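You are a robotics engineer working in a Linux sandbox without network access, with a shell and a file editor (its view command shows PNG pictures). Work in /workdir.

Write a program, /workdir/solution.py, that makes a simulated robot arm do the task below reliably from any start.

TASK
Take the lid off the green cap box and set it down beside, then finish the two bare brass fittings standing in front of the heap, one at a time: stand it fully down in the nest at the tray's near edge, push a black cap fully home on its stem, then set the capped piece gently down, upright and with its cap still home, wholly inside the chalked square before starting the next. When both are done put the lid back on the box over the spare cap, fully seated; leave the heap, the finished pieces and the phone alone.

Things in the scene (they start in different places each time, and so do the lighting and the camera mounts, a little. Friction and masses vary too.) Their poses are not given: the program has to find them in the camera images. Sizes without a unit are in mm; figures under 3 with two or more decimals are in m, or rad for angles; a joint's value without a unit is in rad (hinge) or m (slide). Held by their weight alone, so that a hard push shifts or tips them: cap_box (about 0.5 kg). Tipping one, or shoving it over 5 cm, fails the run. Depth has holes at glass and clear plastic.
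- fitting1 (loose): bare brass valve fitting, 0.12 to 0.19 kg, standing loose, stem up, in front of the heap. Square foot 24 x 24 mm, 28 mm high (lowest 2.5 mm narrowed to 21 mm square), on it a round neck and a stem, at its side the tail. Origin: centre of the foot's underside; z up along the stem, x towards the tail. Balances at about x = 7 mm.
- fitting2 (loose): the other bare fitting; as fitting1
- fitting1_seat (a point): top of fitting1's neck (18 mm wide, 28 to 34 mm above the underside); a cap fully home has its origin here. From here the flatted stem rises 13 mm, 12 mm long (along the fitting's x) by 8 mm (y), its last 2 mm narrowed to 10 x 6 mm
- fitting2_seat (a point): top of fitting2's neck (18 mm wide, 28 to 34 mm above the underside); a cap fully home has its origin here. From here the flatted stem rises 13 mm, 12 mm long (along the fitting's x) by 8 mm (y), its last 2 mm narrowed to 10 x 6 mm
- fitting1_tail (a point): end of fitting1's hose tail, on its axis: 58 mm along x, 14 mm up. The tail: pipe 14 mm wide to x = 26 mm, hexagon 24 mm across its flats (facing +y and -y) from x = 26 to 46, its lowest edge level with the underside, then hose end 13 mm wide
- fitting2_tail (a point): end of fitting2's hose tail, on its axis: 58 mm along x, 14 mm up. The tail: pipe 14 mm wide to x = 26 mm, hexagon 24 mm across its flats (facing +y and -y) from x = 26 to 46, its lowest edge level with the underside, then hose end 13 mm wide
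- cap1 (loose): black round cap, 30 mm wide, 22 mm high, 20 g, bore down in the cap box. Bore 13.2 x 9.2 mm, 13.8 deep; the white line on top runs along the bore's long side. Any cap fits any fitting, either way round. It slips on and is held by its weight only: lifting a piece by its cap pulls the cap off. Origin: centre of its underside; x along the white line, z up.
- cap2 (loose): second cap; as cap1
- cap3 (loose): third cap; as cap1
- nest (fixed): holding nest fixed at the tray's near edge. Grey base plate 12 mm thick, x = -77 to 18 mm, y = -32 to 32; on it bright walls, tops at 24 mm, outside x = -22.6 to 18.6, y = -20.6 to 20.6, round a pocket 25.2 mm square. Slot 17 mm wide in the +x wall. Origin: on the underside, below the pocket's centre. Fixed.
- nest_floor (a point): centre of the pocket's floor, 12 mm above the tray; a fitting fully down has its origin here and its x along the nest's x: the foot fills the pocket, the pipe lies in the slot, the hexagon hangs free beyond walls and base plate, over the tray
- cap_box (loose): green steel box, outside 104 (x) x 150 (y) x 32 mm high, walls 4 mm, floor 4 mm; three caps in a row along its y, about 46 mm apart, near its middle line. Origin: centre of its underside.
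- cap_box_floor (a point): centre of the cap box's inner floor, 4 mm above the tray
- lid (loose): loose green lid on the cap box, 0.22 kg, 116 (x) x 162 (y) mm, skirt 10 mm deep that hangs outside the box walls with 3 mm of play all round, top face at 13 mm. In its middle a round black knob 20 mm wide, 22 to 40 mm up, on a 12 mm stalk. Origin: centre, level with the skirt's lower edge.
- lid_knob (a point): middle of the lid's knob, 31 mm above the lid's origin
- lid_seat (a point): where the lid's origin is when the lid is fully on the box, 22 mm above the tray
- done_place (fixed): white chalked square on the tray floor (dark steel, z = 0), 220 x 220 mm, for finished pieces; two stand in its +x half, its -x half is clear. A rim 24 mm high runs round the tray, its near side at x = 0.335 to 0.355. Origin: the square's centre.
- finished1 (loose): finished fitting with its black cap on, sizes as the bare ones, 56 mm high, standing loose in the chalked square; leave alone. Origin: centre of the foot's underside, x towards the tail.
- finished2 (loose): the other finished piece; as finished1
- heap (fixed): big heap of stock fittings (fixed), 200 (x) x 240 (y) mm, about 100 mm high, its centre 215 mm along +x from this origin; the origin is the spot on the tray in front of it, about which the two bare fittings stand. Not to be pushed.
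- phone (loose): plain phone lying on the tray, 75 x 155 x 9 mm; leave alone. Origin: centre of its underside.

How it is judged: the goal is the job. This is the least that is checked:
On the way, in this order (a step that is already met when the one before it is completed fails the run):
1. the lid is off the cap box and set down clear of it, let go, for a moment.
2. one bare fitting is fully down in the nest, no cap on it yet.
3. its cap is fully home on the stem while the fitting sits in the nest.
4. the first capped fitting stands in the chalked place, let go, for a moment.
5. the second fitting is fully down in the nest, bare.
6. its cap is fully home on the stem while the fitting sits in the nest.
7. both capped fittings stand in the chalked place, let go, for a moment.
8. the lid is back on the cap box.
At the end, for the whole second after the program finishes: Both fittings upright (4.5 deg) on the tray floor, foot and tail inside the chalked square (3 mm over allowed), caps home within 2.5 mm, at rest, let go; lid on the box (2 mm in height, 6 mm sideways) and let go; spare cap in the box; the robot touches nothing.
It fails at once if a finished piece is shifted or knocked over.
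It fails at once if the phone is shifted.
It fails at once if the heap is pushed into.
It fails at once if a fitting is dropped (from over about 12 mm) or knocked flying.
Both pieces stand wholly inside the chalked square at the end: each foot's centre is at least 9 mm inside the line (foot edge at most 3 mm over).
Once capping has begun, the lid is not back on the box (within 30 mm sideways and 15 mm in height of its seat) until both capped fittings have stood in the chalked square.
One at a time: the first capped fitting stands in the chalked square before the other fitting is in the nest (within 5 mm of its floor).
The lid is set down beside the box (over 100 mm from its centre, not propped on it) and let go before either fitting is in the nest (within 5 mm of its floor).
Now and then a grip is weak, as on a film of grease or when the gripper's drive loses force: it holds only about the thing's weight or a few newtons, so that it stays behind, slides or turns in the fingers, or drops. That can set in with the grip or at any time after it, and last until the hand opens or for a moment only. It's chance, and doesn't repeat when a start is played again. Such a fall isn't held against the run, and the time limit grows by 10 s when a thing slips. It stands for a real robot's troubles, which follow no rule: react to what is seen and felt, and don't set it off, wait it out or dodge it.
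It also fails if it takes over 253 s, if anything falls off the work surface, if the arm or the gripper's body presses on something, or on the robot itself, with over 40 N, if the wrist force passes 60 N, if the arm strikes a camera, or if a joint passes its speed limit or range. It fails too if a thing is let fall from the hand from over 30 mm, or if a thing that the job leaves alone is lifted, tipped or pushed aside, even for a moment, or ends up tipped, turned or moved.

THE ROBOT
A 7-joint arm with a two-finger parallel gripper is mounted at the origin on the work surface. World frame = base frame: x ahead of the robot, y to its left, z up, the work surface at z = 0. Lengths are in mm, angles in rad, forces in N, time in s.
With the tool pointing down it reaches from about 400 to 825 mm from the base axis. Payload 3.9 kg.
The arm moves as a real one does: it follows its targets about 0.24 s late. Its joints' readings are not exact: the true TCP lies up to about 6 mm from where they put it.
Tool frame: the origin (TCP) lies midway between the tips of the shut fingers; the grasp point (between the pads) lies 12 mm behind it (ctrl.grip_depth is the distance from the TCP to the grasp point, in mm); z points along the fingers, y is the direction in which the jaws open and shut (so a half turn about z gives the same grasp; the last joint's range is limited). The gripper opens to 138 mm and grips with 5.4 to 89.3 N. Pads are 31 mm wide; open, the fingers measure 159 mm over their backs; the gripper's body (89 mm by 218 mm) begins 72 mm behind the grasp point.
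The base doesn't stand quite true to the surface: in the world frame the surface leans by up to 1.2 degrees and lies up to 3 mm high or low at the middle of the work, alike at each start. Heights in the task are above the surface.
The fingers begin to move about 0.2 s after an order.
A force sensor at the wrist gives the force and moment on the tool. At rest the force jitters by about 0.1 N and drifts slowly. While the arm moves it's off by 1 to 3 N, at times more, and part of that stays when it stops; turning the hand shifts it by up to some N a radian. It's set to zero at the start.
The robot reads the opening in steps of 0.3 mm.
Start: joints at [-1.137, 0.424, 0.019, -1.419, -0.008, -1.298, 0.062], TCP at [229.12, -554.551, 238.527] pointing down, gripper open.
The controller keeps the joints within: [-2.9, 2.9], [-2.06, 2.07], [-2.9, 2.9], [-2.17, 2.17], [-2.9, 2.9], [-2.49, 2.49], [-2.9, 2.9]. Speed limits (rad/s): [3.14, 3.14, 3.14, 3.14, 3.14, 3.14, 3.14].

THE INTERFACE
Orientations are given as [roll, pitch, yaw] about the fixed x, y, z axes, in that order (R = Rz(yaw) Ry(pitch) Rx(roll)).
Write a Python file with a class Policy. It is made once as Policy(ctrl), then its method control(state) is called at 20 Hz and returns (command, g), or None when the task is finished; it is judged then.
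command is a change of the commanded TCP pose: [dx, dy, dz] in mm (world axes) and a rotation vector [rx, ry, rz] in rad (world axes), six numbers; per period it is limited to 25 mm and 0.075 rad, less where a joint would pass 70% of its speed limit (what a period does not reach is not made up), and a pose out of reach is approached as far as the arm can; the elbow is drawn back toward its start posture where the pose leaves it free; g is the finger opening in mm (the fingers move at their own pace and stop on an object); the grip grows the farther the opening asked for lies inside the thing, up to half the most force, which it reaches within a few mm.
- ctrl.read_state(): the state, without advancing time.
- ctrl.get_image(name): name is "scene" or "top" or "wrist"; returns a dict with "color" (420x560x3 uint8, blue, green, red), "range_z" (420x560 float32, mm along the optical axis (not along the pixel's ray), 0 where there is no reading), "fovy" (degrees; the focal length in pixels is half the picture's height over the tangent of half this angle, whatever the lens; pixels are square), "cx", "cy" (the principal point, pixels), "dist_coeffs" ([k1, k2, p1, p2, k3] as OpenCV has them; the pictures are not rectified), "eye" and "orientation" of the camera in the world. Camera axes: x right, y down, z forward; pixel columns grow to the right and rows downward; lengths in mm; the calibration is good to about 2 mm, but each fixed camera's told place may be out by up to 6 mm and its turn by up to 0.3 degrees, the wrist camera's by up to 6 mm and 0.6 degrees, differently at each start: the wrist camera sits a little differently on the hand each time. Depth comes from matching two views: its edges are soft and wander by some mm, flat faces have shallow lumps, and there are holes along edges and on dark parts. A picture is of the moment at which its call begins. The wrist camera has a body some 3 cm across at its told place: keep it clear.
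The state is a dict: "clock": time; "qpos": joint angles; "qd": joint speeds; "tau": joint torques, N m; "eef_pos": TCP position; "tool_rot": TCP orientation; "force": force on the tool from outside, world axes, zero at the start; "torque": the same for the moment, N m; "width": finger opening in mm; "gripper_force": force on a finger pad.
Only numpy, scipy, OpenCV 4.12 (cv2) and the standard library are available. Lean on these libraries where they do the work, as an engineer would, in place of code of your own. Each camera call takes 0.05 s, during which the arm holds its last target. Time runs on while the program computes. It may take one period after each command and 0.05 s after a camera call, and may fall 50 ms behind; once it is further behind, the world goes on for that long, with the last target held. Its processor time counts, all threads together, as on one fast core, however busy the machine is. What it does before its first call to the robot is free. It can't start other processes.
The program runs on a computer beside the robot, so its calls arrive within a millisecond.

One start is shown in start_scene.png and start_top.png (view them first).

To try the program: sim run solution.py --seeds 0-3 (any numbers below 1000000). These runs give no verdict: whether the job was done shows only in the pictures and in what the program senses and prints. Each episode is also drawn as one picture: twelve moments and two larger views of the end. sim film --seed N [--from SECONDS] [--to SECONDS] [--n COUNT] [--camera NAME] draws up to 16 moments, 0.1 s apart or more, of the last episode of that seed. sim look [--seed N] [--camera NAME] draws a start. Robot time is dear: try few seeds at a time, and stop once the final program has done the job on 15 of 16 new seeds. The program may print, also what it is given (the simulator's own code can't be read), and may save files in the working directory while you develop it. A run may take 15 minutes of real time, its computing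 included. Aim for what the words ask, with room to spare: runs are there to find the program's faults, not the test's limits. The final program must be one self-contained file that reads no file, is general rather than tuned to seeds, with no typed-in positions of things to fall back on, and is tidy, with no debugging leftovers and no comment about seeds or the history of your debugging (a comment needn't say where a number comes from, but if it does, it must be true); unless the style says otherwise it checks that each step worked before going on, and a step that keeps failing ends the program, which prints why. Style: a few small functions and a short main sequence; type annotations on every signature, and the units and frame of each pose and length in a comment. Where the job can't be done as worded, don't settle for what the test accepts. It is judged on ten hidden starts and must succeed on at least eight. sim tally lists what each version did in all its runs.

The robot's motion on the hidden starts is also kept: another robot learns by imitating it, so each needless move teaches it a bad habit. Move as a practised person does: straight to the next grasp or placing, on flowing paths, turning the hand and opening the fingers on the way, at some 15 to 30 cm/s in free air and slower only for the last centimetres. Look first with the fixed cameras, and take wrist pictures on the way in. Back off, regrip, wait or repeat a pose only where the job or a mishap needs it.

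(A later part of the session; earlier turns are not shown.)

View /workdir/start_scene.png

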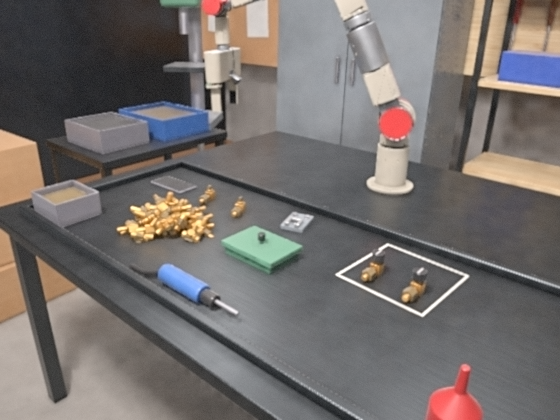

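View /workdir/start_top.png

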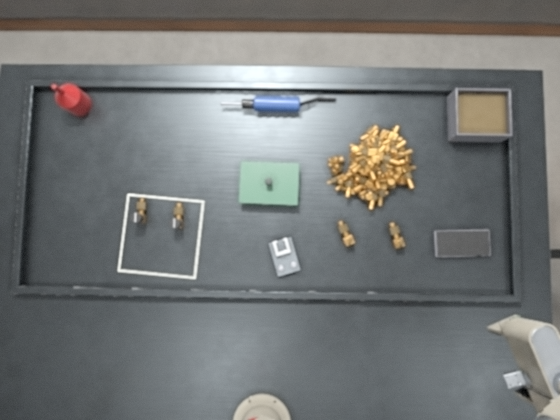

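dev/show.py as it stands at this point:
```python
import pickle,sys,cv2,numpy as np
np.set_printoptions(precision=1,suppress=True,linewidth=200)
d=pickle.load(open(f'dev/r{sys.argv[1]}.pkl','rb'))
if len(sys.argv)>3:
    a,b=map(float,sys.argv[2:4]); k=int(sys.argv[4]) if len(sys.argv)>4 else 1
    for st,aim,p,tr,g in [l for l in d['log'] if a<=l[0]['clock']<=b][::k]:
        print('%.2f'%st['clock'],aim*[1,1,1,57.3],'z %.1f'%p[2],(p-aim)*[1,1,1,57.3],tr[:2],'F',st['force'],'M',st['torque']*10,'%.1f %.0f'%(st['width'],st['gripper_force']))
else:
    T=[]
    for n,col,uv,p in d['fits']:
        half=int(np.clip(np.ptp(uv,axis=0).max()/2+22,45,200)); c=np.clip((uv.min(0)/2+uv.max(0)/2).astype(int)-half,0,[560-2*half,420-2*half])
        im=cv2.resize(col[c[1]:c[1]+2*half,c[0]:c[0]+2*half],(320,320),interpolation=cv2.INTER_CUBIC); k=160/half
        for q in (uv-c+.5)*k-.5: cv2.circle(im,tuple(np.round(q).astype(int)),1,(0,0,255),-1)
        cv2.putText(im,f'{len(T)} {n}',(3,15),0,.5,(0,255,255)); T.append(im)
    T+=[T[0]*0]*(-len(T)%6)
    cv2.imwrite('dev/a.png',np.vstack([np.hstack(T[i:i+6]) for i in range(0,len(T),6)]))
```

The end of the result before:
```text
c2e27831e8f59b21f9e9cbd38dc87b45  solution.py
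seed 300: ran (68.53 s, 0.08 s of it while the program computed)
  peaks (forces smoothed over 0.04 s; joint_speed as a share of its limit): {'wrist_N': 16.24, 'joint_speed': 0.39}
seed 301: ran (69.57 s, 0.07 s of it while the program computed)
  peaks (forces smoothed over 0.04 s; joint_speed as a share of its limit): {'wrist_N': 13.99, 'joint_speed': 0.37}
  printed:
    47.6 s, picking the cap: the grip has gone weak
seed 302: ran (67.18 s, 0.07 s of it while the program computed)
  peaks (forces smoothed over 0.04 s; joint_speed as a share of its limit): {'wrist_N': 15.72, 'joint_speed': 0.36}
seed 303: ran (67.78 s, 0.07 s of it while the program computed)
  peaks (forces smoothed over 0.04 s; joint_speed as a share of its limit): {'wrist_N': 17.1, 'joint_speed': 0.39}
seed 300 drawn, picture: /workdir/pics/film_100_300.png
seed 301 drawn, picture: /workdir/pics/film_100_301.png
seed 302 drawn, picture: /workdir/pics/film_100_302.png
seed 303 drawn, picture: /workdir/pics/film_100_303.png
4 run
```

```bash
cd /workdir && sim run solution.py --seeds 304-307 | grep -v drawn; cat > dev/ends.py <<'E'
import cv2,glob,sys,numpy as np
T=[]
for s in sys.argv[1:]:
    im=cv2.imread(sorted(glob.glob(f'pics/film_*_{s}.png'))[-1])[675:]; im=cv2.resize(im,None,fx=.8,fy=.8,interpolation=cv2.INTER_AREA); cv2.putText(im,s,(400,30),0,.9,(0,255,255),2); T.append(im)
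cv2.imwrite('dev/b.png',np.vstack([np.hstack(T[i:i+2]) for i in range(0,len(T),2)]))
E
python3 dev/ends.py 300 301 302 303 304 305 306 307
```

View /workdir/dev/b.png

```text
seed 304: ran (70.53 s, 0.08 s of it while the program computed)
  peaks (forces smoothed over 0.04 s; joint_speed as a share of its limit): {'wrist_N': 14.61, 'joint_speed': 0.39}
seed 305: ran (71.38 s, 0.07 s of it while the program computed)
  peaks (forces smoothed over 0.04 s; joint_speed as a share of its limit): {'wrist_N': 16.09, 'joint_speed': 0.39}
  printed:
    14.6 s, picking the fitting: the grip has gone weak
    16.2 s, picking the fitting: the grip has gone weak
seed 306: ran (70.78 s, 0.08 s of it while the program computed)
  peaks (forces smoothed over 0.04 s; joint_speed as a share of its limit): {'wrist_N': 17.23, 'joint_speed': 0.4}
seed 307: ran (71.98 s, 0.07 s of it while the program computed)
  peaks (forces smoothed over 0.04 s; joint_speed as a share of its limit): {'wrist_N': 15.88, 'joint_speed': 0.39}
4 run
```

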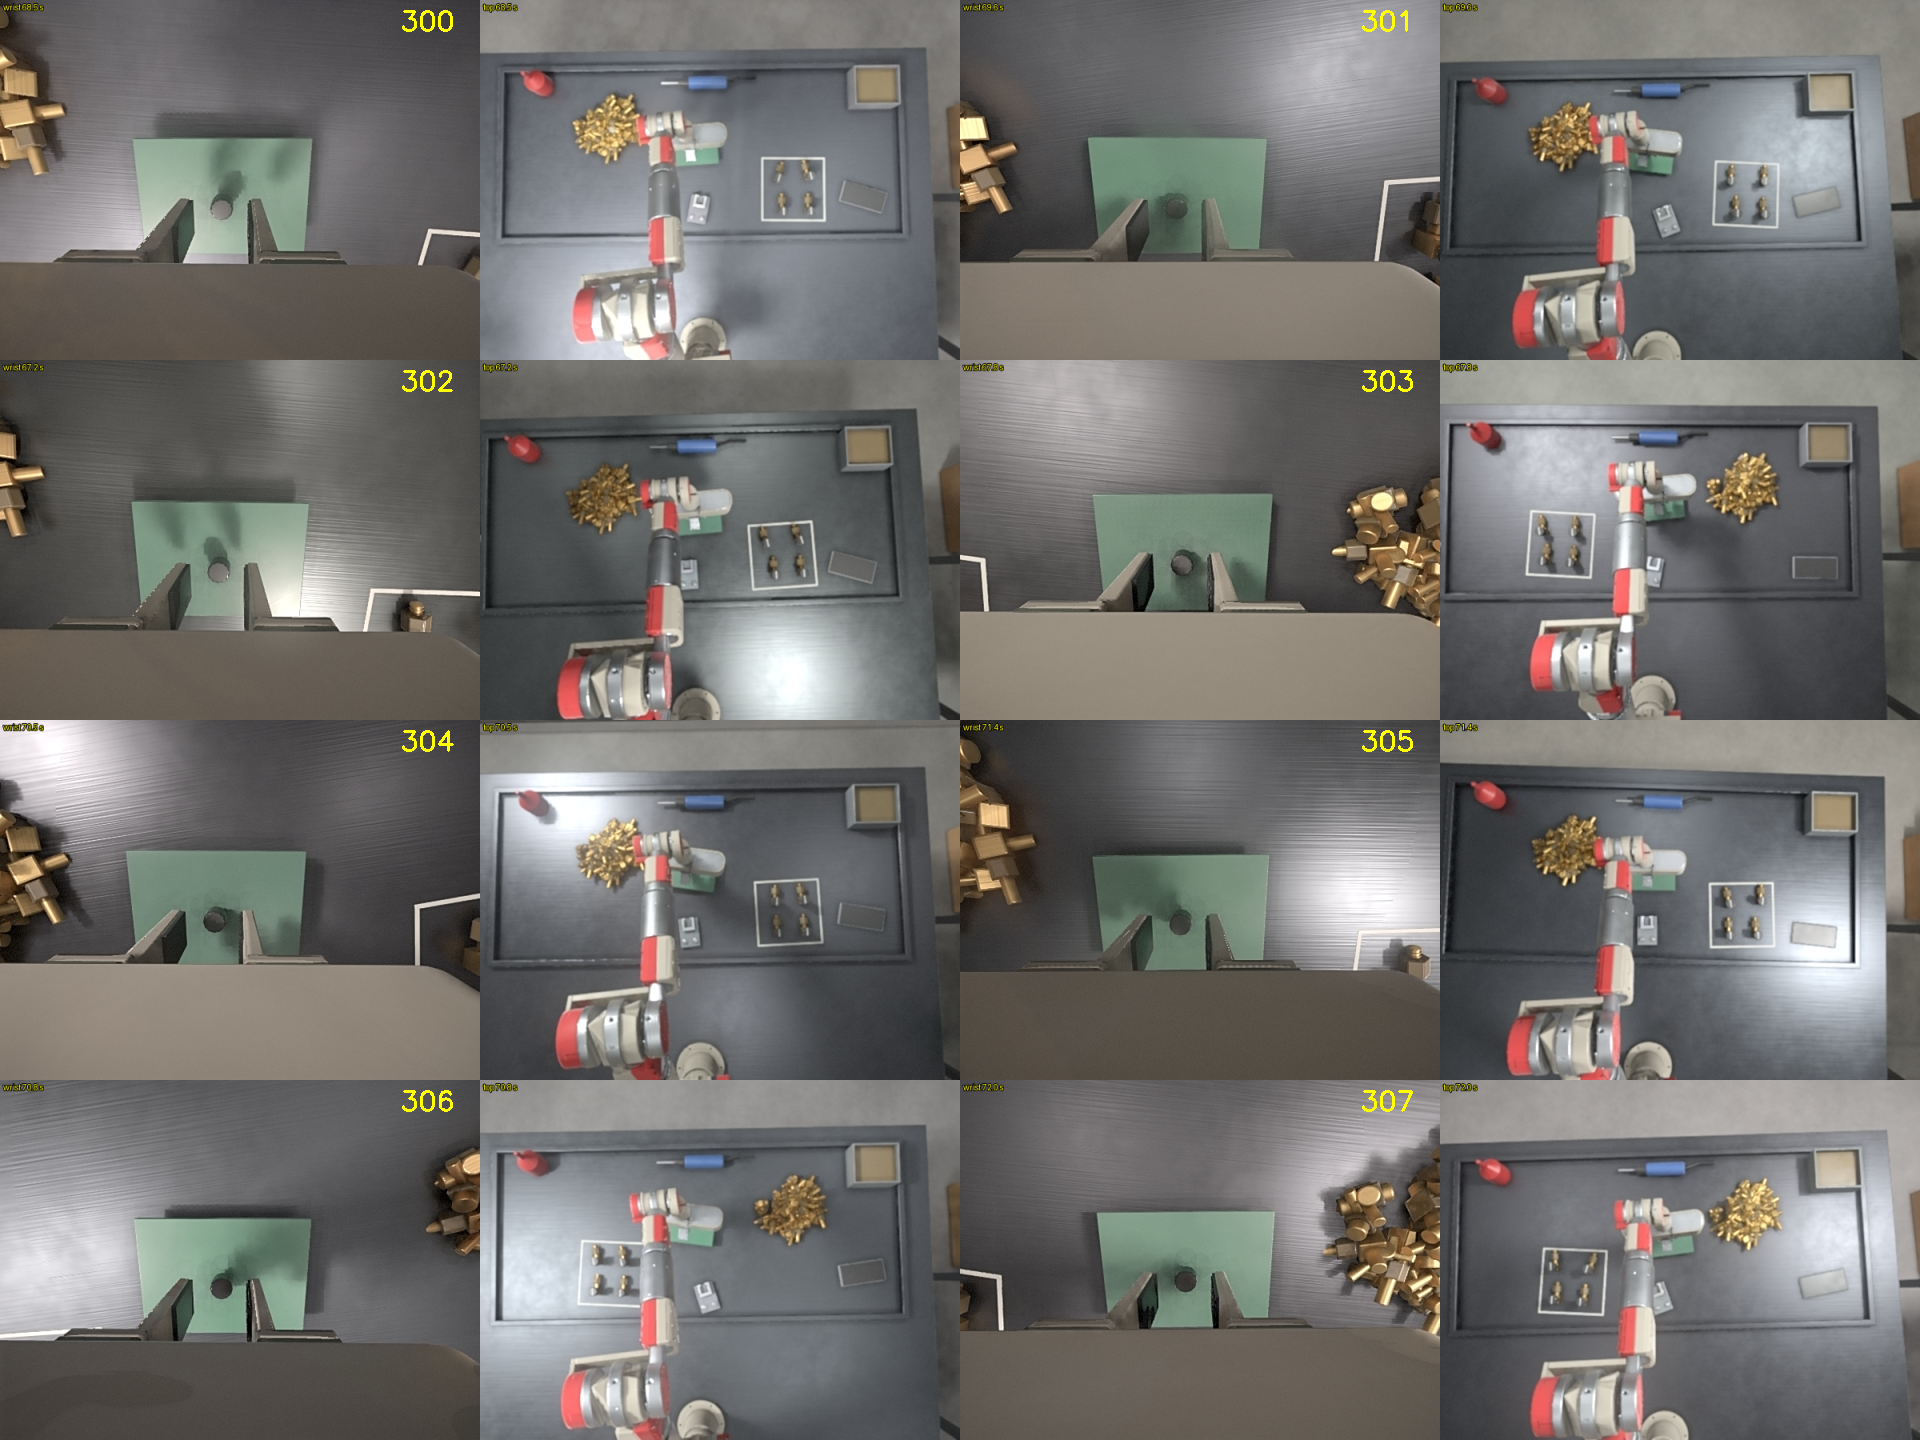

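```bash
cd /workdir && sim run solution.py --seeds 308-311 | grep -v drawn
```

```text
seed 308: ran (88.33 s, 0.07 s of it while the program computed)
  peaks (forces smoothed over 0.04 s; joint_speed as a share of its limit): {'wrist_N': 16.06, 'joint_speed': 0.38}
  printed:
    5.7 s, picking the lid: the grip has gone weak
    32.4 s, trying to cap the fitting: it does not go in
    40.6 s, picking the cap: the grip has gone weak
seed 309: ran (90.52 s, 0.07 s of it while the program computed)
  peaks (forces smoothed over 0.04 s; joint_speed as a share of its limit): {'wrist_N': 15.04, 'joint_speed': 0.39}
  printed:
    5.7 s, picking the lid: the grip has gone weak
    58.0 s, trying to cap the fitting: it does not go in
    66.3 s, picking the cap: the grip has gone weak
seed 310: ran (70.23 s, 0.07 s of it while the program computed)
  peaks (forces smoothed over 0.04 s; joint_speed as a share of its limit): {'wrist_N': 15.01, 'joint_speed': 0.4}
  printed:
    56.1 s, picking the capped piece: the grip has gone weak
seed 311: ran (69.08 s, 0.07 s of it while the program computed)
  peaks (forces smoothed over 0.04 s; joint_speed as a share of its limit): {'wrist_N': 16.09, 'joint_speed': 0.36}
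4 run
```

```bash
cd /workdir && cat solution.py dev/wrap.py > dev/t.py; sim run dev/t.py --seeds 308,309 | grep -v drawn | tee dev/o.txt
```

```text
seed 308: ran (69.23 s, 0.08 s of it while the program computed)
  peaks (forces smoothed over 0.04 s; joint_speed as a share of its limit): {'wrist_N': 14.34, 'joint_speed': 0.38}
  printed:
      put cappe [-0.    2.6  -0.47 -1.29] slope 0.0 felt [-0.16  1.96 -0.24]
      slid at 43.1 for 1 ticks
      put cappe [ 0.02  1.36 -0.39 -1.36] slope 0.6 felt [-0.07  0.51 -0.09]
      sinks 2.0 1.1 1.2 0.8 0.5* 1.2 1.1* 1.1 0.5 1.2 1.0 0.5* 1.2 0.9* 1.1 0.9 1.2 0.9*
    tag 64835
seed 309: ran (71.88 s, 0.08 s of it while the program computed)
  peaks (forces smoothed over 0.04 s; joint_speed as a share of its limit): {'wrist_N': 15.98, 'joint_speed': 0.38}
  printed:
      put cappe [ 1.34 -0.42 -0.44  2.86] slope 1.2 felt [ 2.25 -0.59  0.52]
      put fitti [ 0.72  0.97  0.13 -1.56] slope 0.7 felt [ 0.18 -0.04  0.17]
      slid at 50.7 for 54 ticks
      put cap [ 0.67 -1.03  0.51  0.5 ] slope 0.2 felt [ 1.55 -1.06  0.56]
      put cappe [ 1.23  0.21 -0.29  1.54] slope 0.5 felt [1.45 0.06 0.65]
      sinks 1.9 1.2 1.2 1.0 0.2* 2.0 0.9* 1.1 0.6 1.2 1.0 0.2* 1.1 0.8* 1.1 0.5 1.1 0.8*
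      weak (5.78, 35) (69.78, 34) 135
    tag 50502
2 run
```

```bash
cd /workdir && python3 dev/show.py 50502 49 55.5 2; python3 dev/show.py 50502; python3 - <<'E'
import pickle,numpy as np
np.set_printoptions(precision=2,suppress=True)
for t in ('50502','64835'):
    d=pickle.load(open(f'dev/r{t}.pkl','rb')); print(t,d['cal'])
    for i,(n,_,_,p) in enumerate(d['fits']):
        if n in('cap','nest','fitting'): print(i,n,p*[1,1,1,57.3])
E
```

View /workdir/dev/a.png

```text
49.03 [501.9 -11.2  74.4 122.4] z 72.0 [ 69.9  33.8  -2.4 -16.1] [0. 0.] F [ 1.6 -0.9 -2.1] M [0.9 0.2 0.2] 29.1 45
49.13 [479.5 -22.7  76.6 127.9] z 74.6 [ 69.3  30.1  -2.  -16.2] [0. 0.] F [ 1.8 -1.  -1.2] M [-0.1  0.1  0. ] 29.1 45
49.23 [463.2 -31.   78.2 132. ] z 77.1 [ 61.   26.7  -1.1 -14.4] [0. 0.] F [ 1.5  0.1 -1.2] M [0.5 0.3 0.2] 29.1 45
49.33 [455.9 -34.8  78.9 133.8] z 79.5 [ 45.   18.8   0.6 -10.6] [0. 0.] F [-2.1  1.  -0.5] M [0.4 0.9 0.1] 29.1 45
49.48 [454.6 -35.4  78.2 134.3] z 82.3 [20.1  4.3  4.1 -5. ] [0. 0.] F [ 0.3 -1.  -1.6] M [0.4 1.4 0.1] 29.1 45
49.58 [454.6 -35.4  74.3 134.4] z 83.1 [10.4 -2.8  8.7 -3.3] [0. 0.] F [ 0.5 -0.2 -1.9] M [0.3 0.8 0.1] 29.1 45
49.68 [454.6 -35.4  68.6 134.4] z 82.6 [ 6.4 -2.6 13.9 -1.7] [0. 0.] F [ 1.1  0.6 -0.3] M [0.8 0.6 0.1] 29.1 45
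49.78 [454.6 -35.4  64.8 134.4] z 79.8 [ 4.4 -0.2 15.  -0.7] [0. 0.] F [ 0.5  0.2 -1.1] M [ 0.5  0.8 -0. ] 29.1 45
49.88 [454.6 -35.4  63.9 134.4] z 76.3 [ 4.3  2.3 12.4 -0. ] [0. 0.] F [0.9 2.4 0.2] M [2.  0.2 0.1] 29.1 45
49.98 [454.6 -35.4  63.9 134.4] z 71.3 [2.6 2.1 7.4 0.1] [0. 0.] F [ 1.2  1.2 -0.8] M [0.7 0.2 0.1] 29.1 45
50.08 [454.6 -35.4  63.9 134.4] z 67.7 [ 0.9 -0.1  3.8 -0. ] [0. 0.] F [ 0.9 -0.3 -0.7] M [-0.1  0.4  0.2] 29.1 45
50.18 [454.6 -35.4  63.3 134.4] z 65.8 [ 0.6  0.   2.5 -0. ] [0. 0.] F [ 1.   0.3 -1.1] M [0.7 0.3 0.2] 29.1 45
50.28 [454.6 -35.4  62.1 134.4] z 64.6 [-0.  -0.   2.5 -0. ] [0. 0.] F [ 1.   0.3 -0.7] M [0.5 0.3 0.1] 29.1 45
50.38 [454.6 -35.4  60.9 134.4] z 63.7 [-0.4 -0.   2.8 -0. ] [0. 0.] F [ 1.3  0.1 -0.7] M [0.5 0.3 0.1] 29.1 45
50.48 [454.6 -35.4  59.7 134.4] z 62.5 [-0.8  0.   2.8  0. ] [0. 0.] F [ 1.   0.1 -0.6] M [0.6 0.2 0.1] 29.1 45
50.58 [454.6 -35.4  58.5 134.4] z 61.3 [-0.6  0.1  2.8  0. ] [0. 0.] F [ 1.3 -0.  -0.4] M [0.6 0.  0. ] 29.1 45
50.68 [454.8 -35.2  59.9 134.4] z 60.3 [-0.7 -0.2  0.4  0. ] [0. 0.] F [0.8 0.2 3.3] M [1.1 0.2 0. ] 29.1 45
50.78 [455.3 -35.   63.2 134.4] z 59.7 [-1.2 -0.4 -3.4  0. ] [0. 0.] F [0.7 0.7 9.7] M [1.7 0.1 0.2] 29.1 45
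50.88 [455.9 -34.8  62.4 134.4] z 59.7 [-1.9 -0.5 -2.7  0. ] [0. 0.] F [0.8 0.1 8.5] M [ 0.5 -0.4  0. ] 29.1 45
50.98 [456.3 -34.4  59.8 134.4] z 60.1 [-2.3 -0.8  0.2  0. ] [0. 0.] F [ 1.1 -0.8  3.5] M [-0.8 -0.3  0.1] 29.1 45
51.08 [456.5 -34.2  59.3 134.4] z 60.4 [-2.4 -0.8  1.1 -0. ] [0. 0.] F [ 0.6 -0.8  2.1] M [-1.   0.3 -0.1] 29.1 45
51.18 [457.1 -34.1  60.8 134.4] z 60.1 [-2.1 -0.8 -0.6 -0. ] [0. 0.] F [ 0.2 -0.7  5. ] M [-1.5  0.8  0. ] 29.1 45
51.28 [457.4 -33.9  61.  134.4] z 60.1 [-1.1 -0.5 -0.9 -0. ] [0. 0.] F [ 0.6 -0.7  5.5] M [-1.5  0.7 -0.1] 29.1 45
51.38 [457.1 -33.5  60.3 134.4] z 60.2 [-0.3 -0.6 -0.1 -0. ] [0. 0.] F [ 0.6 -0.9  4.1] M [-1.6  1.1  0.1] 29.1 45
51.48 [456.6 -33.2  59.8 134.4] z 60.3 [ 0.4 -0.6  0.5 -0. ] [0. 0.] F [ 0.8 -0.9  3. ] M [-1.7  0.7 -0. ] 29.1 45
51.58 [456.7 -33.   60.  134.4] z 60.3 [ 0.2 -0.7  0.2 -0. ] [0. 0.] F [ 1.  -1.2  3.5] M [-2.4  0.1 -0. ] 29.1 45
51.68 [456.1 -33.2  60.2 134.4] z 60.3 [ 0.4 -0.4  0.1 -0. ] [0. 0.] F [ 1.4 -1.6  3.8] M [-3.3 -0.5 -0. ] 29.1 45
51.78 [455.7 -33.6  60.4 134.4] z 60.3 [ 0.8  0.3 -0.1 -0. ] [0. 0.] F [ 1.4 -1.8  4.1] M [-3.8 -0.3 -0.1] 29.1 45
51.88 [455.5 -34.2  60.3 134.4] z 60.3 [ 0.8  1.   0.1 -0. ] [0. 0.] F [ 1.3 -1.2  3.8] M [-3.4 -0.4  0. ] 29.1 45
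51.98 [455.5 -34.8  59.8 134.4] z 60.4 [ 0.8  1.4  0.5 -0. ] [0. 0.] F [ 1.4 -0.9  3.1] M [-2.5 -0.4  0. ] 29.1 45
52.08 [455.2 -35.3  59.7 134.4] z 60.4 [0.5 1.5 0.6 0. ] [0. 0.] F [ 1.2 -0.3  2.9] M [-1.2  0.3  0. ] 29.1 45
52.18 [455.6 -35.8  60.1 134.4] z 60.2 [-0.5  1.2  0.1  0. ] [0. 0.] F [ 0.4 -0.2  3.8] M [-1.2  0.7  0. ] 29.1 45
52.28 [456.1 -36.1  61.  134.4] z 60.0 [-1.3  1.  -1.   0. ] [0. 0.] F [0.4 0.6 5.6] M [0.8 0.7 0.1] 29.1 45
52.38 [456.7 -36.2  60.7 134.4] z 59.9 [-1.9  0.9 -0.8  0. ] [0. 0.] F [0.  0.8 5.2] M [1.7 1.1 0.2] 29.1 45
52.48 [456.4 -36.7  60.  134.4] z 60.2 [-0.3  1.3  0.2  0.1] [0. 0.] F [0.9 1.2 3.6] M [2.  0.7 0.1] 29.1 45
52.58 [456.4 -36.7  60.1 134.4] z 60.3 [0.5 0.9 0.2 0.1] [0. 0.] F [0.7 1.1 3.6] M [2.6 0.6 0.2] 29.1 45
52.68 [457.  -36.7  60.7 134.4] z 60.2 [-0.2  0.2 -0.5  0. ] [0. 0.] F [0.8 1.4 4.7] M [3.  0.5 0.2] 29.1 45
52.78 [457.4 -36.3  60.8 134.4] z 60.2 [-0.9 -0.5 -0.6  0. ] [0. 0.] F [0.7 1.3 5. ] M [3.1 0.4 0.1] 29.1 45
52.88 [457.3 -36.4  60.2 134.4] z 60.3 [-0.4 -0.4  0.1  0. ] [0. 0.] F [1.2 1.2 3.7] M [2.5 0.2 0.2] 29.1 45
52.98 [456.7 -36.4  60.1 134.4] z 60.4 [ 0.5 -0.1  0.3  0. ] [0. 0.] F [0.8 1.1 3.5] M [2.2 1.  0.3] 29.1 45
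53.08 [456.2 -36.5  59.9 134.4] z 60.3 [1.1 0.2 0.4 0. ] [0. 0.] F [0.9 1.1 3.3] M [2.4 0.6 0.2] 29.1 45
53.18 [455.8 -36.6  59.8 134.4] z 60.3 [1.2 0.2 0.5 0. ] [0. 0.] F [1.  1.1 3.2] M [2.4 0.5 0.3] 29.1 45
53.28 [455.4 -36.7  59.9 134.4] z 60.4 [ 1.4  0.2  0.5 -0. ] [0. 0.] F [1.  1.  3.1] M [2.3 0.5 0.2] 29.1 45
53.38 [455.9 -36.5  59.9 134.4] z 60.4 [ 1.1 -0.3  0.6 -0. ] [0. 0.] F [0.9 0.9 3. ] M [2.3 0.2 0.3] 29.1 45
53.48 [455.9 -36.5  58.7 134.4] z 60.2 [ 0.8 -0.5  1.5 -0. ] [0. 0.] F [ 0.5  0.4 -0.5] M [ 1.1  1.  -0. ] 29.1 45
53.58 [455.9 -36.5  57.5 134.4] z 60.3 [ 1.1 -0.3  2.9 -0. ] [0. 0.] F [ 1.3  0.2 -0.6] M [1.1 0.4 0. ] 29.1 45
53.68 [455.9 -36.5  56.3 134.4] z 59.9 [ 1.3 -0.1  3.7 -0. ] [0. 0.] F [ 1.2  0.3 -0.2] M [0.8 0.4 0.1] 29.1 45
53.78 [455.9 -36.5  54.7 134.4] z 59.0 [ 1.5 -0.   4.4 -0. ] [0. 0.] F [ 1.3  0.4 -0.3] M [0.6 0.1 0.1] 29.1 45
53.88 [455.9 -36.5  52.7 134.4] z 57.5 [ 0.1 -0.   4.8 -0. ] [0. 0.] F [ 0.7 -0.3 -0.5] M [0.4 0.8 0. ] 29.1 45
53.98 [455.9 -36.5  50.7 134.4] z 55.9 [-0.1 -0.   5.3 -0. ] [0. 0.] F [ 1.9  0.3 -1. ] M [0.5 0.2 0.1] 29.1 45
54.08 [455.9 -36.5  49.1 134.4] z 54.1 [-0.1 -0.   5.  -0. ] [0. 0.] F [ 1.4  0.4 -1. ] M [0.6 0.3 0.1] 29.1 45
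54.18 [455.9 -36.5  47.9 134.4] z 52.1 [0.  0.  4.3 0. ] [0. 0.] F [ 1.4  0.2 -1. ] M [0.4 0.3 0.1] 29.1 45
54.28 [455.9 -36.5  46.7 134.4] z 50.4 [0.  0.  3.7 0. ] [0. 0.] F [ 1.3  0.1 -1. ] M [0.6 0.3 0.1] 29.1 45
54.38 [456.2 -36.5  50.5 134.4] z 49.5 [ 0.  0. -1.  0.] [0. 0.] F [0.4 0.5 5.6] M [1.4 2.8 0.1] 29.1 45
54.48 [456.2 -36.5  50.5 134.4] z 49.3 [-0.  -0.1 -1.1  0. ] [0. 0.] F [-1.5  1.4 14.5] M [2.9 6.  0. ] 29.1 45
54.58 [456.2 -36.5  50.5 134.4] z 49.4 [-0.1 -0.  -1.1  0. ] [0. 0.] F [-1.   1.3 12.8] M [2.5 4.6 0.1] 29.1 45
54.68 [456.2 -36.5  50.8 134.4] z 48.9 [ 0.5  0.1 -1.9  0. ] [0. 0.] F [ 1.3  0.5 -0.4] M [0.6 0.3 0.1] 44.9 0
54.78 [456.2 -36.5  55.5 134.4] z 48.7 [-0.4  0.  -6.8 -0. ] [0. 0.] F [ 0.9  0.3 -0.8] M [0.7 0.3 0.1] 51.3 0
54.88 [456.2 -36.5  66.6 134.4] z 48.6 [ -2.  -0. -18.  -0.] [0. 0.] F [ 1.3  0.1 -1.8] M [0.5 0.2 0.1] 52.0 0
54.98 [456.2 -36.5  77.6 134.4] z 49.8 [ -4.2  -0.  -27.8  -0. ] [0. 0.] F [ 1.5  0.4 -2.1] M [ 0.6 -0.1  0.1] 52.0 0
55.08 [456.2 -36.5  82.3 134.4] z 57.5 [ -5.5   0.  -24.8   0.1] [0. 0.] F [ 0.2  0.1 -0.8] M [0.5 0.4 0. ] 52.0 0
55.23 [456.5 -36.5  82.6 133.3] z 72.0 [ -1.4   0.2 -10.6   1.2] [0. 0.] F [ 1.1  0.7 -0.2] M [ 0.5 -0.1  0.1] 52.0 0
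55.33 [457.6 -36.3  82.5 129.6] z 77.6 [-1.7  0.1 -4.9  4.7] [0. 0.] F [ 1.3  0.3 -1.1] M [0.6 0.3 0.2] 52.0 0
55.43 [459.3 -36.1  82.2 123.4] z 80.3 [-3.2 -0.6 -1.9 10.1] [0. 0.] F [ 1.3  0.2 -0.5] M [0.5 0.3 0.2] 46.9 0
50502 [ 2.47  0.53 -0.74 -0.01]
4 nest [455.08 -35.95  -1.73   6.32]
5 fitting [ 513.13 -240.2    -2.24    7.68]
6 fitting [ -3.88   0.   -16.62   0.  ]
7 fitting [ -3.88   0.   -16.63   0.  ]
8 fitting [ -3.76   0.   -16.41   0.  ]
9 fitting [454.89 -34.87  11.16   6.77]
10 cap [641.19  16.2    2.    38.73]
12 cap [ -0.21   0.    -4.44 -50.  ]
13 cap [ -0.17   0.    -4.27 -49.22]
14 cap [454.57 -35.74  45.34   6.26]
18 fitting [ 471.59 -362.83   -2.21   33.59]
19 fitting [ -3.74   0.   -16.72   0.  ]
20 fitting [ -3.62   0.   -16.46   0.  ]
21 fitting [ -3.62   0.   -16.54   0.  ]
22 fitting [455.69 -34.82  10.8    4.76]
23 cap [643.64  61.6    1.88 -39.41]
25 cap [  -0.5     0.     -4.38 -130.01]
26 cap [  -0.51    0.     -4.24 -128.12]
27 cap [455.64 -36.83  45.18   6.83]
64835 [4.41 3.16 1.84 0.01]
4 nest [473.54   8.54  -1.5    0.15]
5 fitting [ 468.33 -232.92   -1.5    -9.78]
6 fitting [ -2.39   0.   -16.37   0.  ]
7 fitting [ -2.83   0.   -16.46   0.  ]
8 fitting [ -2.45   0.   -16.34   0.  ]
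9 fitting [472.99   8.53  10.72  -0.53]
10 cap [637.76 -22.47   2.18 -35.7 ]
12 cap [-0.06  0.   -3.32 50.  ]
13 cap [-0.2   0.   -3.03 49.36]
14 cap [473.73   8.19  44.59   0.15]
18 fitting [ 458.53 -368.81   -1.36    9.63]
19 fitting [ -3.37   0.   -16.44   0.  ]
20 fitting [ -3.37   0.   -16.33   0.  ]
21 fitting [ -3.37   0.   -16.42   0.  ]
22 fitting [473.79   8.61  10.61   0.53]
23 cap [642.66  18.32   2.02  16.62]
25 cap [ -0.26   0.    -3.06 100.01]
26 cap [ -0.35   0.    -2.98 101.29]
27 cap [473.72   8.62  44.52  -0.64]
```

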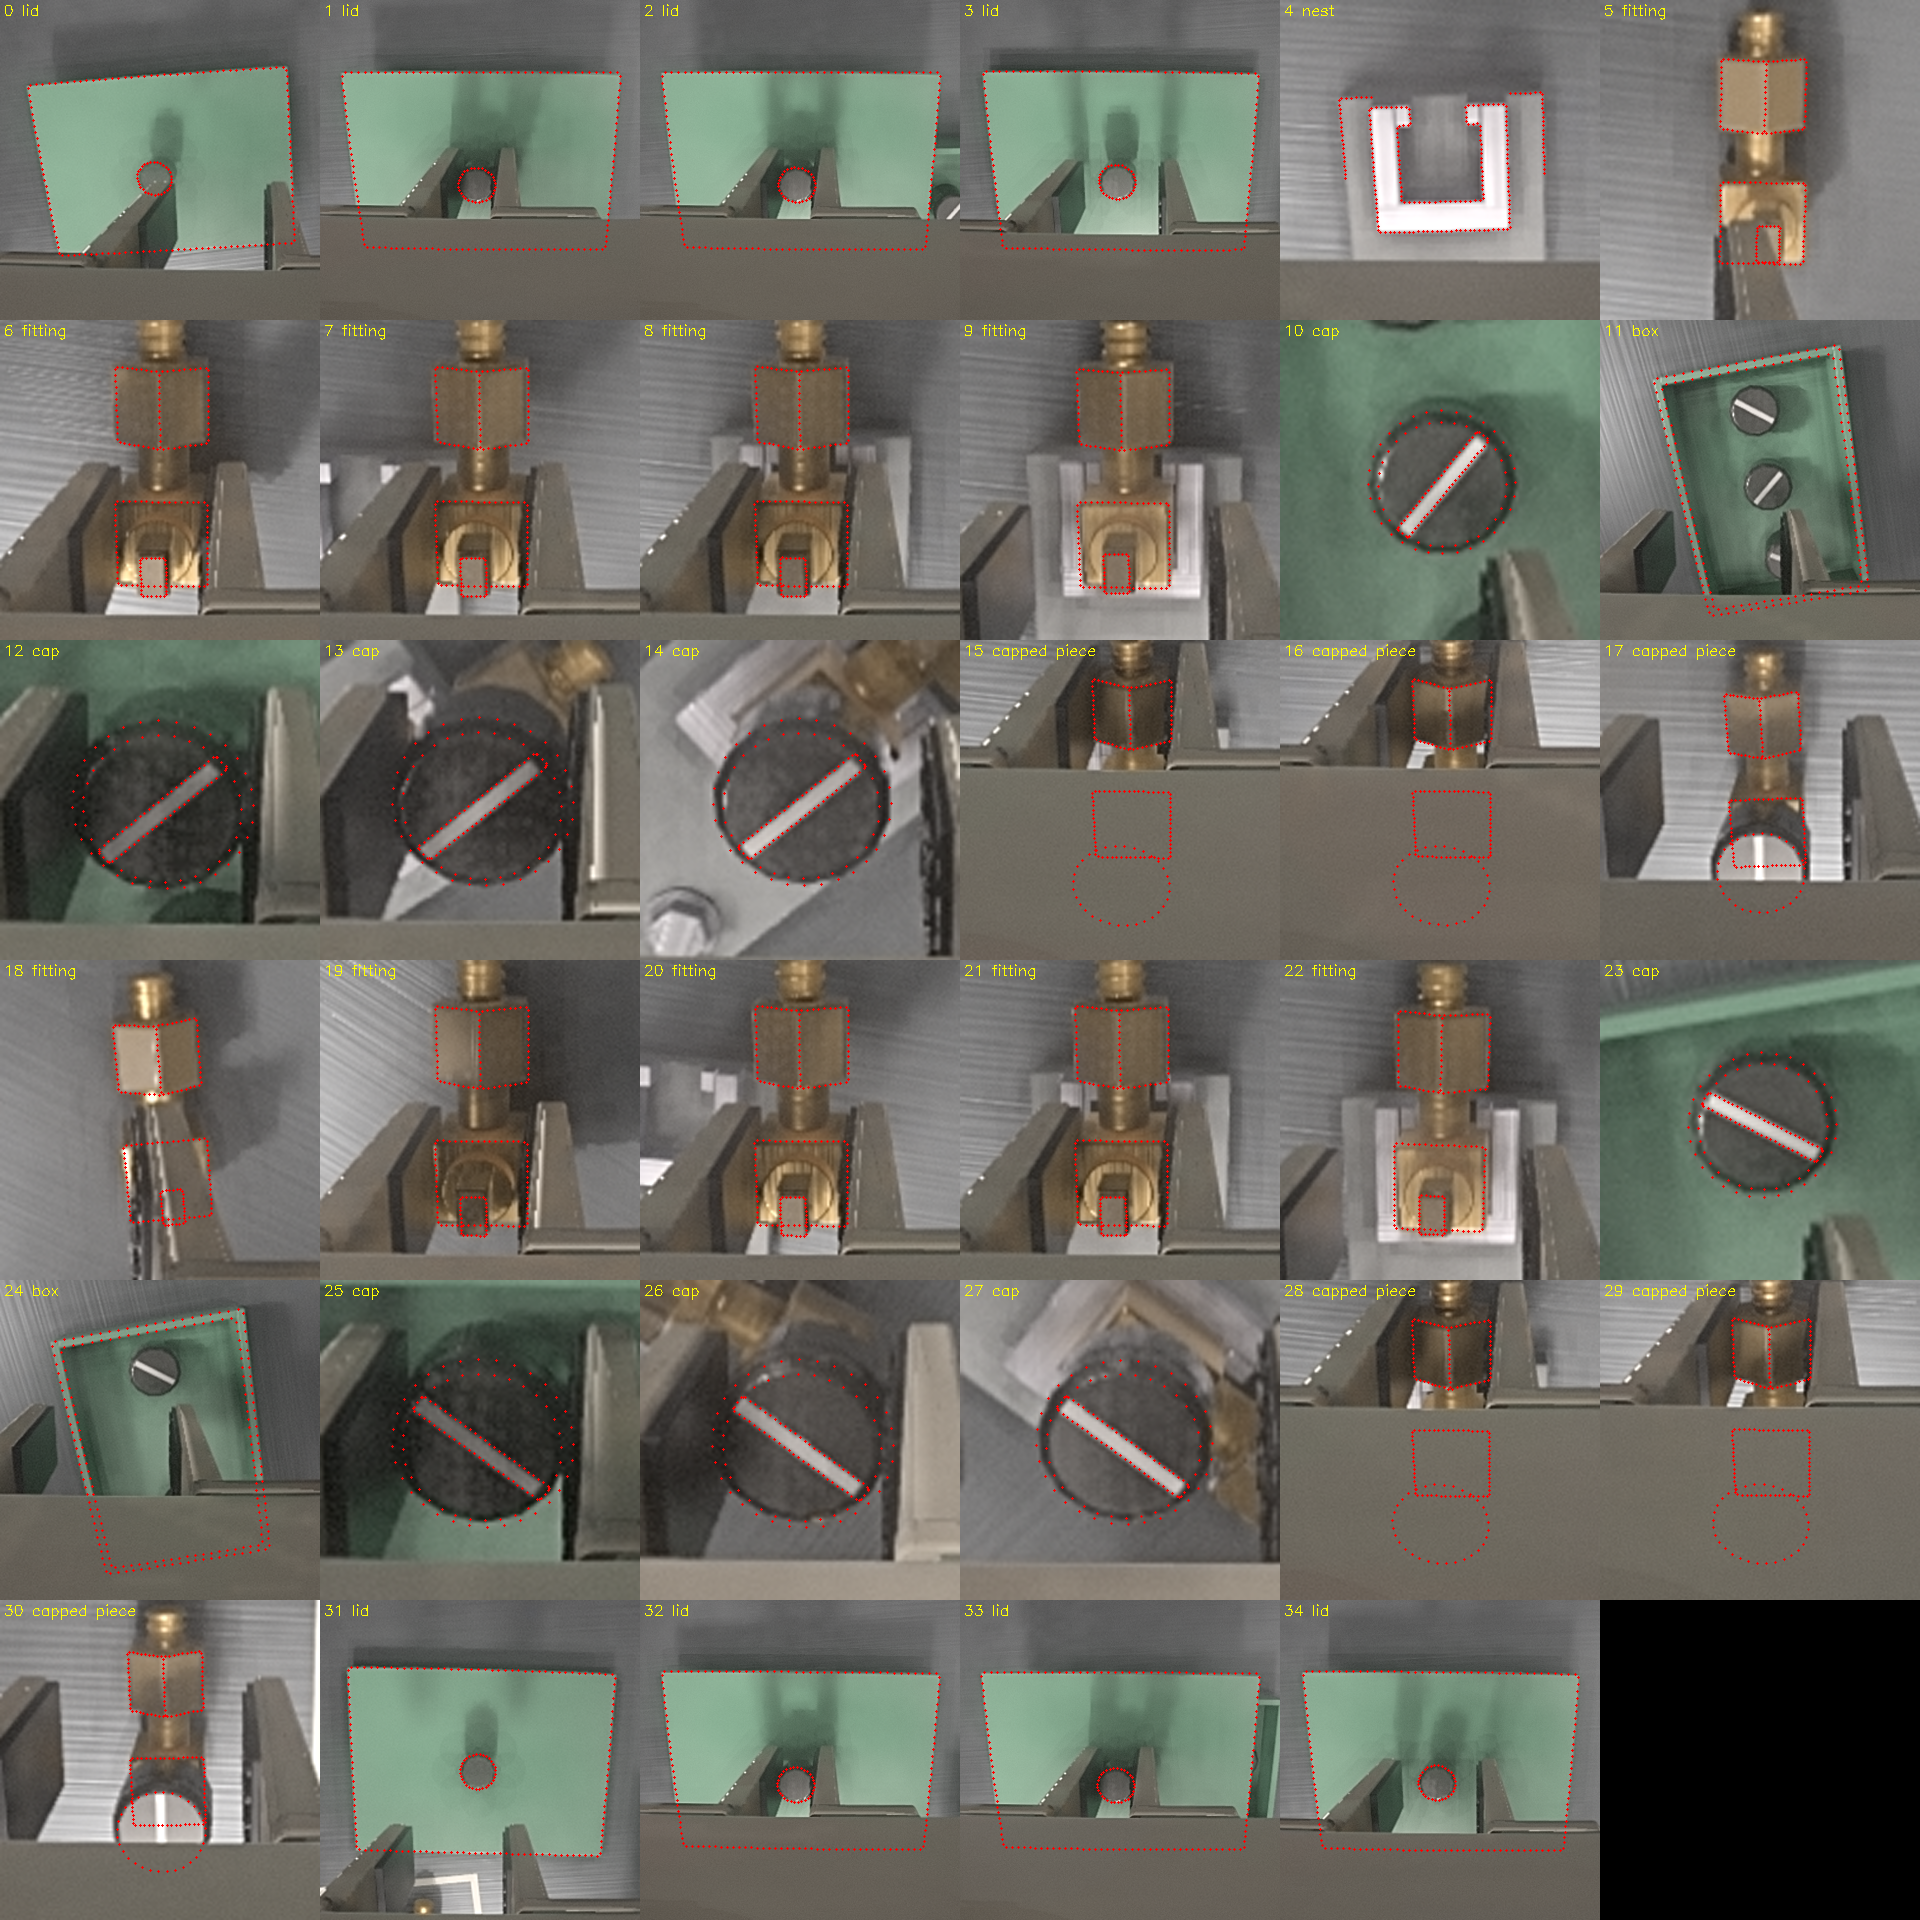

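```bash
cd /workdir && sim run solution.py --seeds 312-315 | grep -v drawn; md5sum solution.py; ls pics | grep -E '_30[89]'; sim tally | tail -22
```

```text
seed 312: ran (68.23 s, 0.07 s of it while the program computed)
  peaks (forces smoothed over 0.04 s; joint_speed as a share of its limit): {'wrist_N': 16.42, 'joint_speed': 0.38}
seed 313: ran (89.18 s, 0.13 s of it while the program computed)
  peaks (forces smoothed over 0.04 s; joint_speed as a share of its limit): {'wrist_N': 14.98, 'joint_speed': 0.38}
  printed:
    49.5 s, picking the cap: the grip has gone weak
    74.8 s, trying to put the lid back: it does not go in
seed 314: ran (71.43 s, 0.07 s of it while the program computed)
  peaks (forces smoothed over 0.04 s; joint_speed as a share of its limit): {'wrist_N': 16.2, 'joint_speed': 0.38}
seed 315: ran (74.18 s, 0.07 s of it while the program computed)
  peaks (forces smoothed over 0.04 s; joint_speed as a share of its limit): {'wrist_N': 16.66, 'joint_speed': 0.37}
  printed:
    52.4 s, picking the cap: the grip has gone weak
4 run
c2e27831e8f59b21f9e9cbd38dc87b45  solution.py
film_108_308.png
film_108_309.png
film_110_308.png
film_110_309.png
versions 1-17: 71 runs
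version 18, dev/t3.py: 2 runs, on seeds 18-19; peak wrist force 23 N, highest fall 15 mm, largest shift of a thing to be left alone 0 mm
version 19, dev/t3.py: 1 runs, on seeds 18; peak wrist force 26 N, highest fall 10 mm, largest shift of a thing to be left alone 0 mm
version 20, dev/t2.py: 2 runs, on seeds 20-21; peak wrist force 26 N, highest fall 27 mm, largest shift of a thing to be left alone 0 mm
version 21, dev/t3.py: 1 runs, on seeds 18; peak wrist force 16 N, highest fall 6 mm, largest shift of a thing to be left alone 0 mm
version 22, dev/t2.py: 1 runs, on seeds 20; peak wrist force 29 N, highest fall 14 mm, largest shift of a thing to be left alone 0 mm
version 23, dev/t.py: 4 runs, on seeds 20-23; peak wrist force 5 N, highest fall 0 mm, largest shift of a thing to be left alone 0 mm
version 24, dev/t.py: 4 runs, on seeds 20-23; peak wrist force 17 N, highest fall 11 mm, largest shift of a thing to be left alone 0 mm
version 25, solution.py: 4 runs, on seeds 200-203; peak wrist force 17 N, highest fall 0 mm, largest shift of a thing to be left alone 0 mm
version 26, dev/t.py: 1 runs, on seeds 201; peak wrist force 15 N, highest fall 0 mm, largest shift of a thing to be left alone 0 mm
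version 27, dev/t.py: 3 runs, on seeds 20,201,203; peak wrist force 18 N, highest fall 2 mm, largest shift of a thing to be left alone 0 mm
version 28, dev/t.py: 4 runs, on seeds 201,203,308-309; peak wrist force 16 N, highest fall 2 mm, largest shift of a thing to be left alone 0 mm
version 29, solution.py as it stands: 16 runs, on seeds 300-315; peak wrist force 17 N, highest fall 0 mm, largest shift of a thing to be left alone 0 mm
```

```bash
cd /workdir && sed -i "s/'))\[-1\])/'))[0])/" dev/ends.py && python3 dev/ends.py 308 309 310 311 312 313 314 315; sim film --seed 313 --from 66 --to 89 --n 16 --camera wrist
```

View /workdir/dev/b.png

```text
picture: /workdir/pics/part_2_313.png
```

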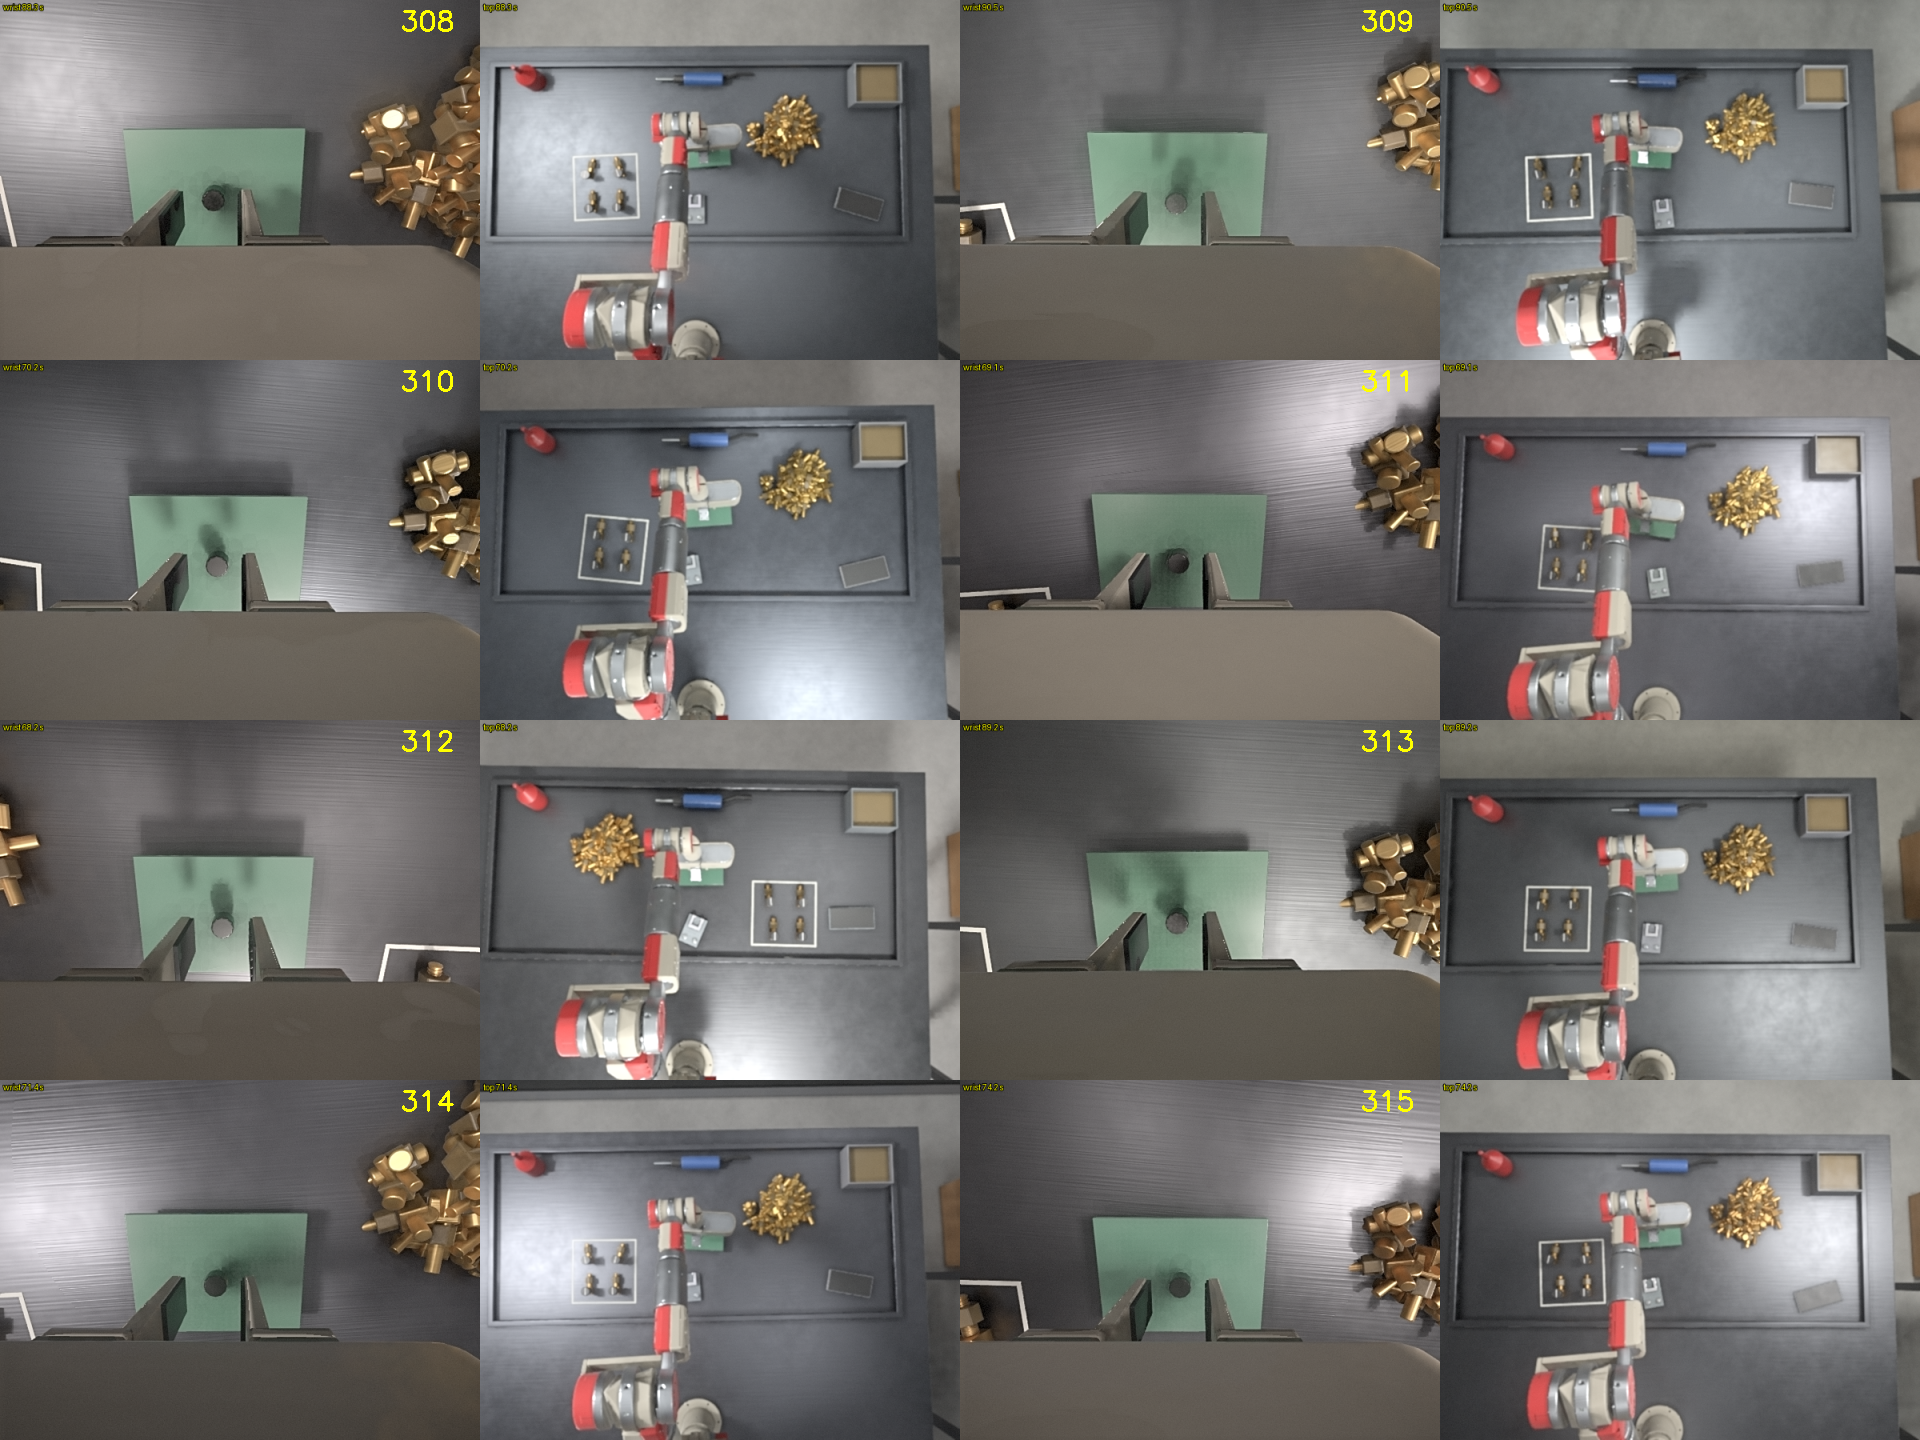

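View /workdir/pics/part_2_313.png

```bash
cd /workdir && grep -niE 'seed|debug|open\(|pickle|TODO' solution.py; python3 - <<'E'
import ast
t=ast.parse(open('solution.py').read())
print([f.name for f in ast.walk(t) if isinstance(f,ast.FunctionDef) and (f.returns is None or any(a.annotation is None and a.arg!='self' for a in f.args.args))])
E
wc -l solution.py
```

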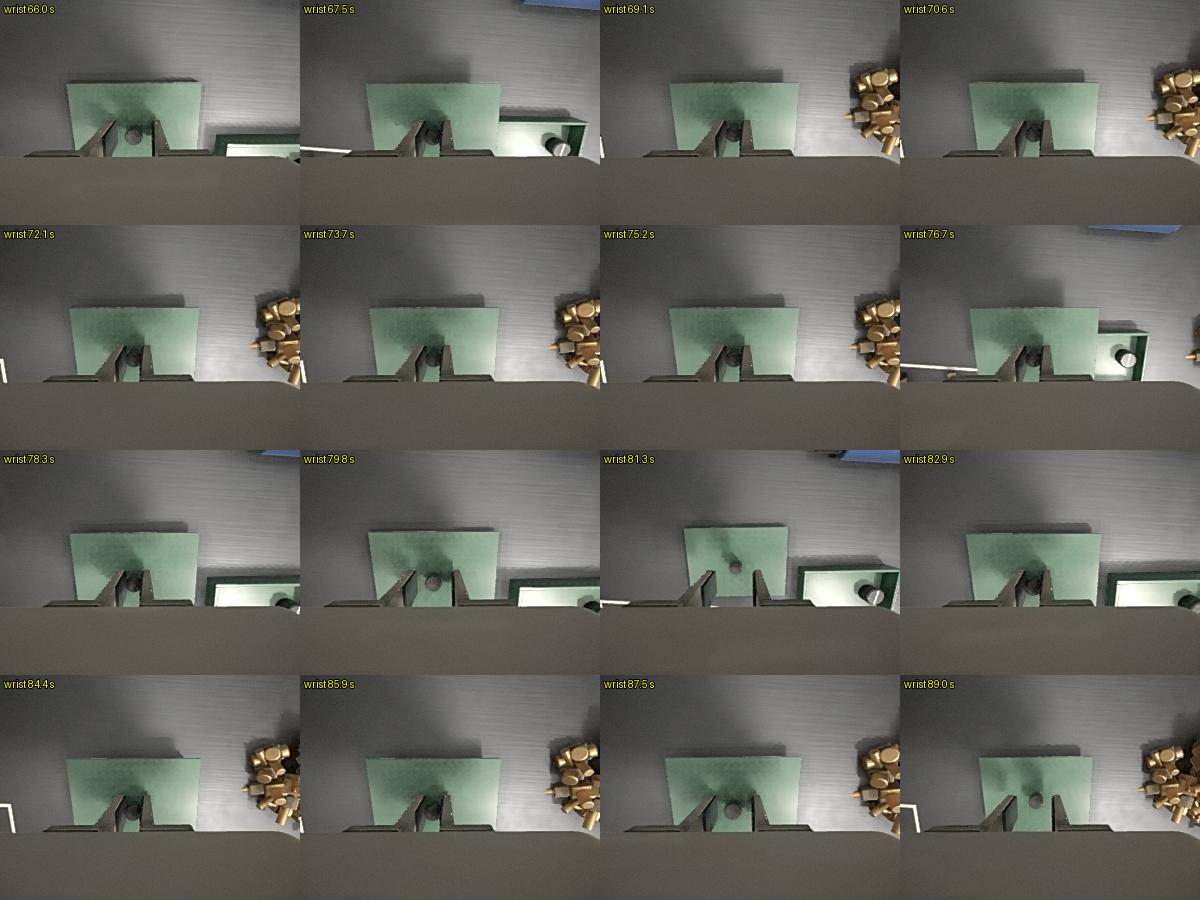

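```text
[]
1046 solution.py
```

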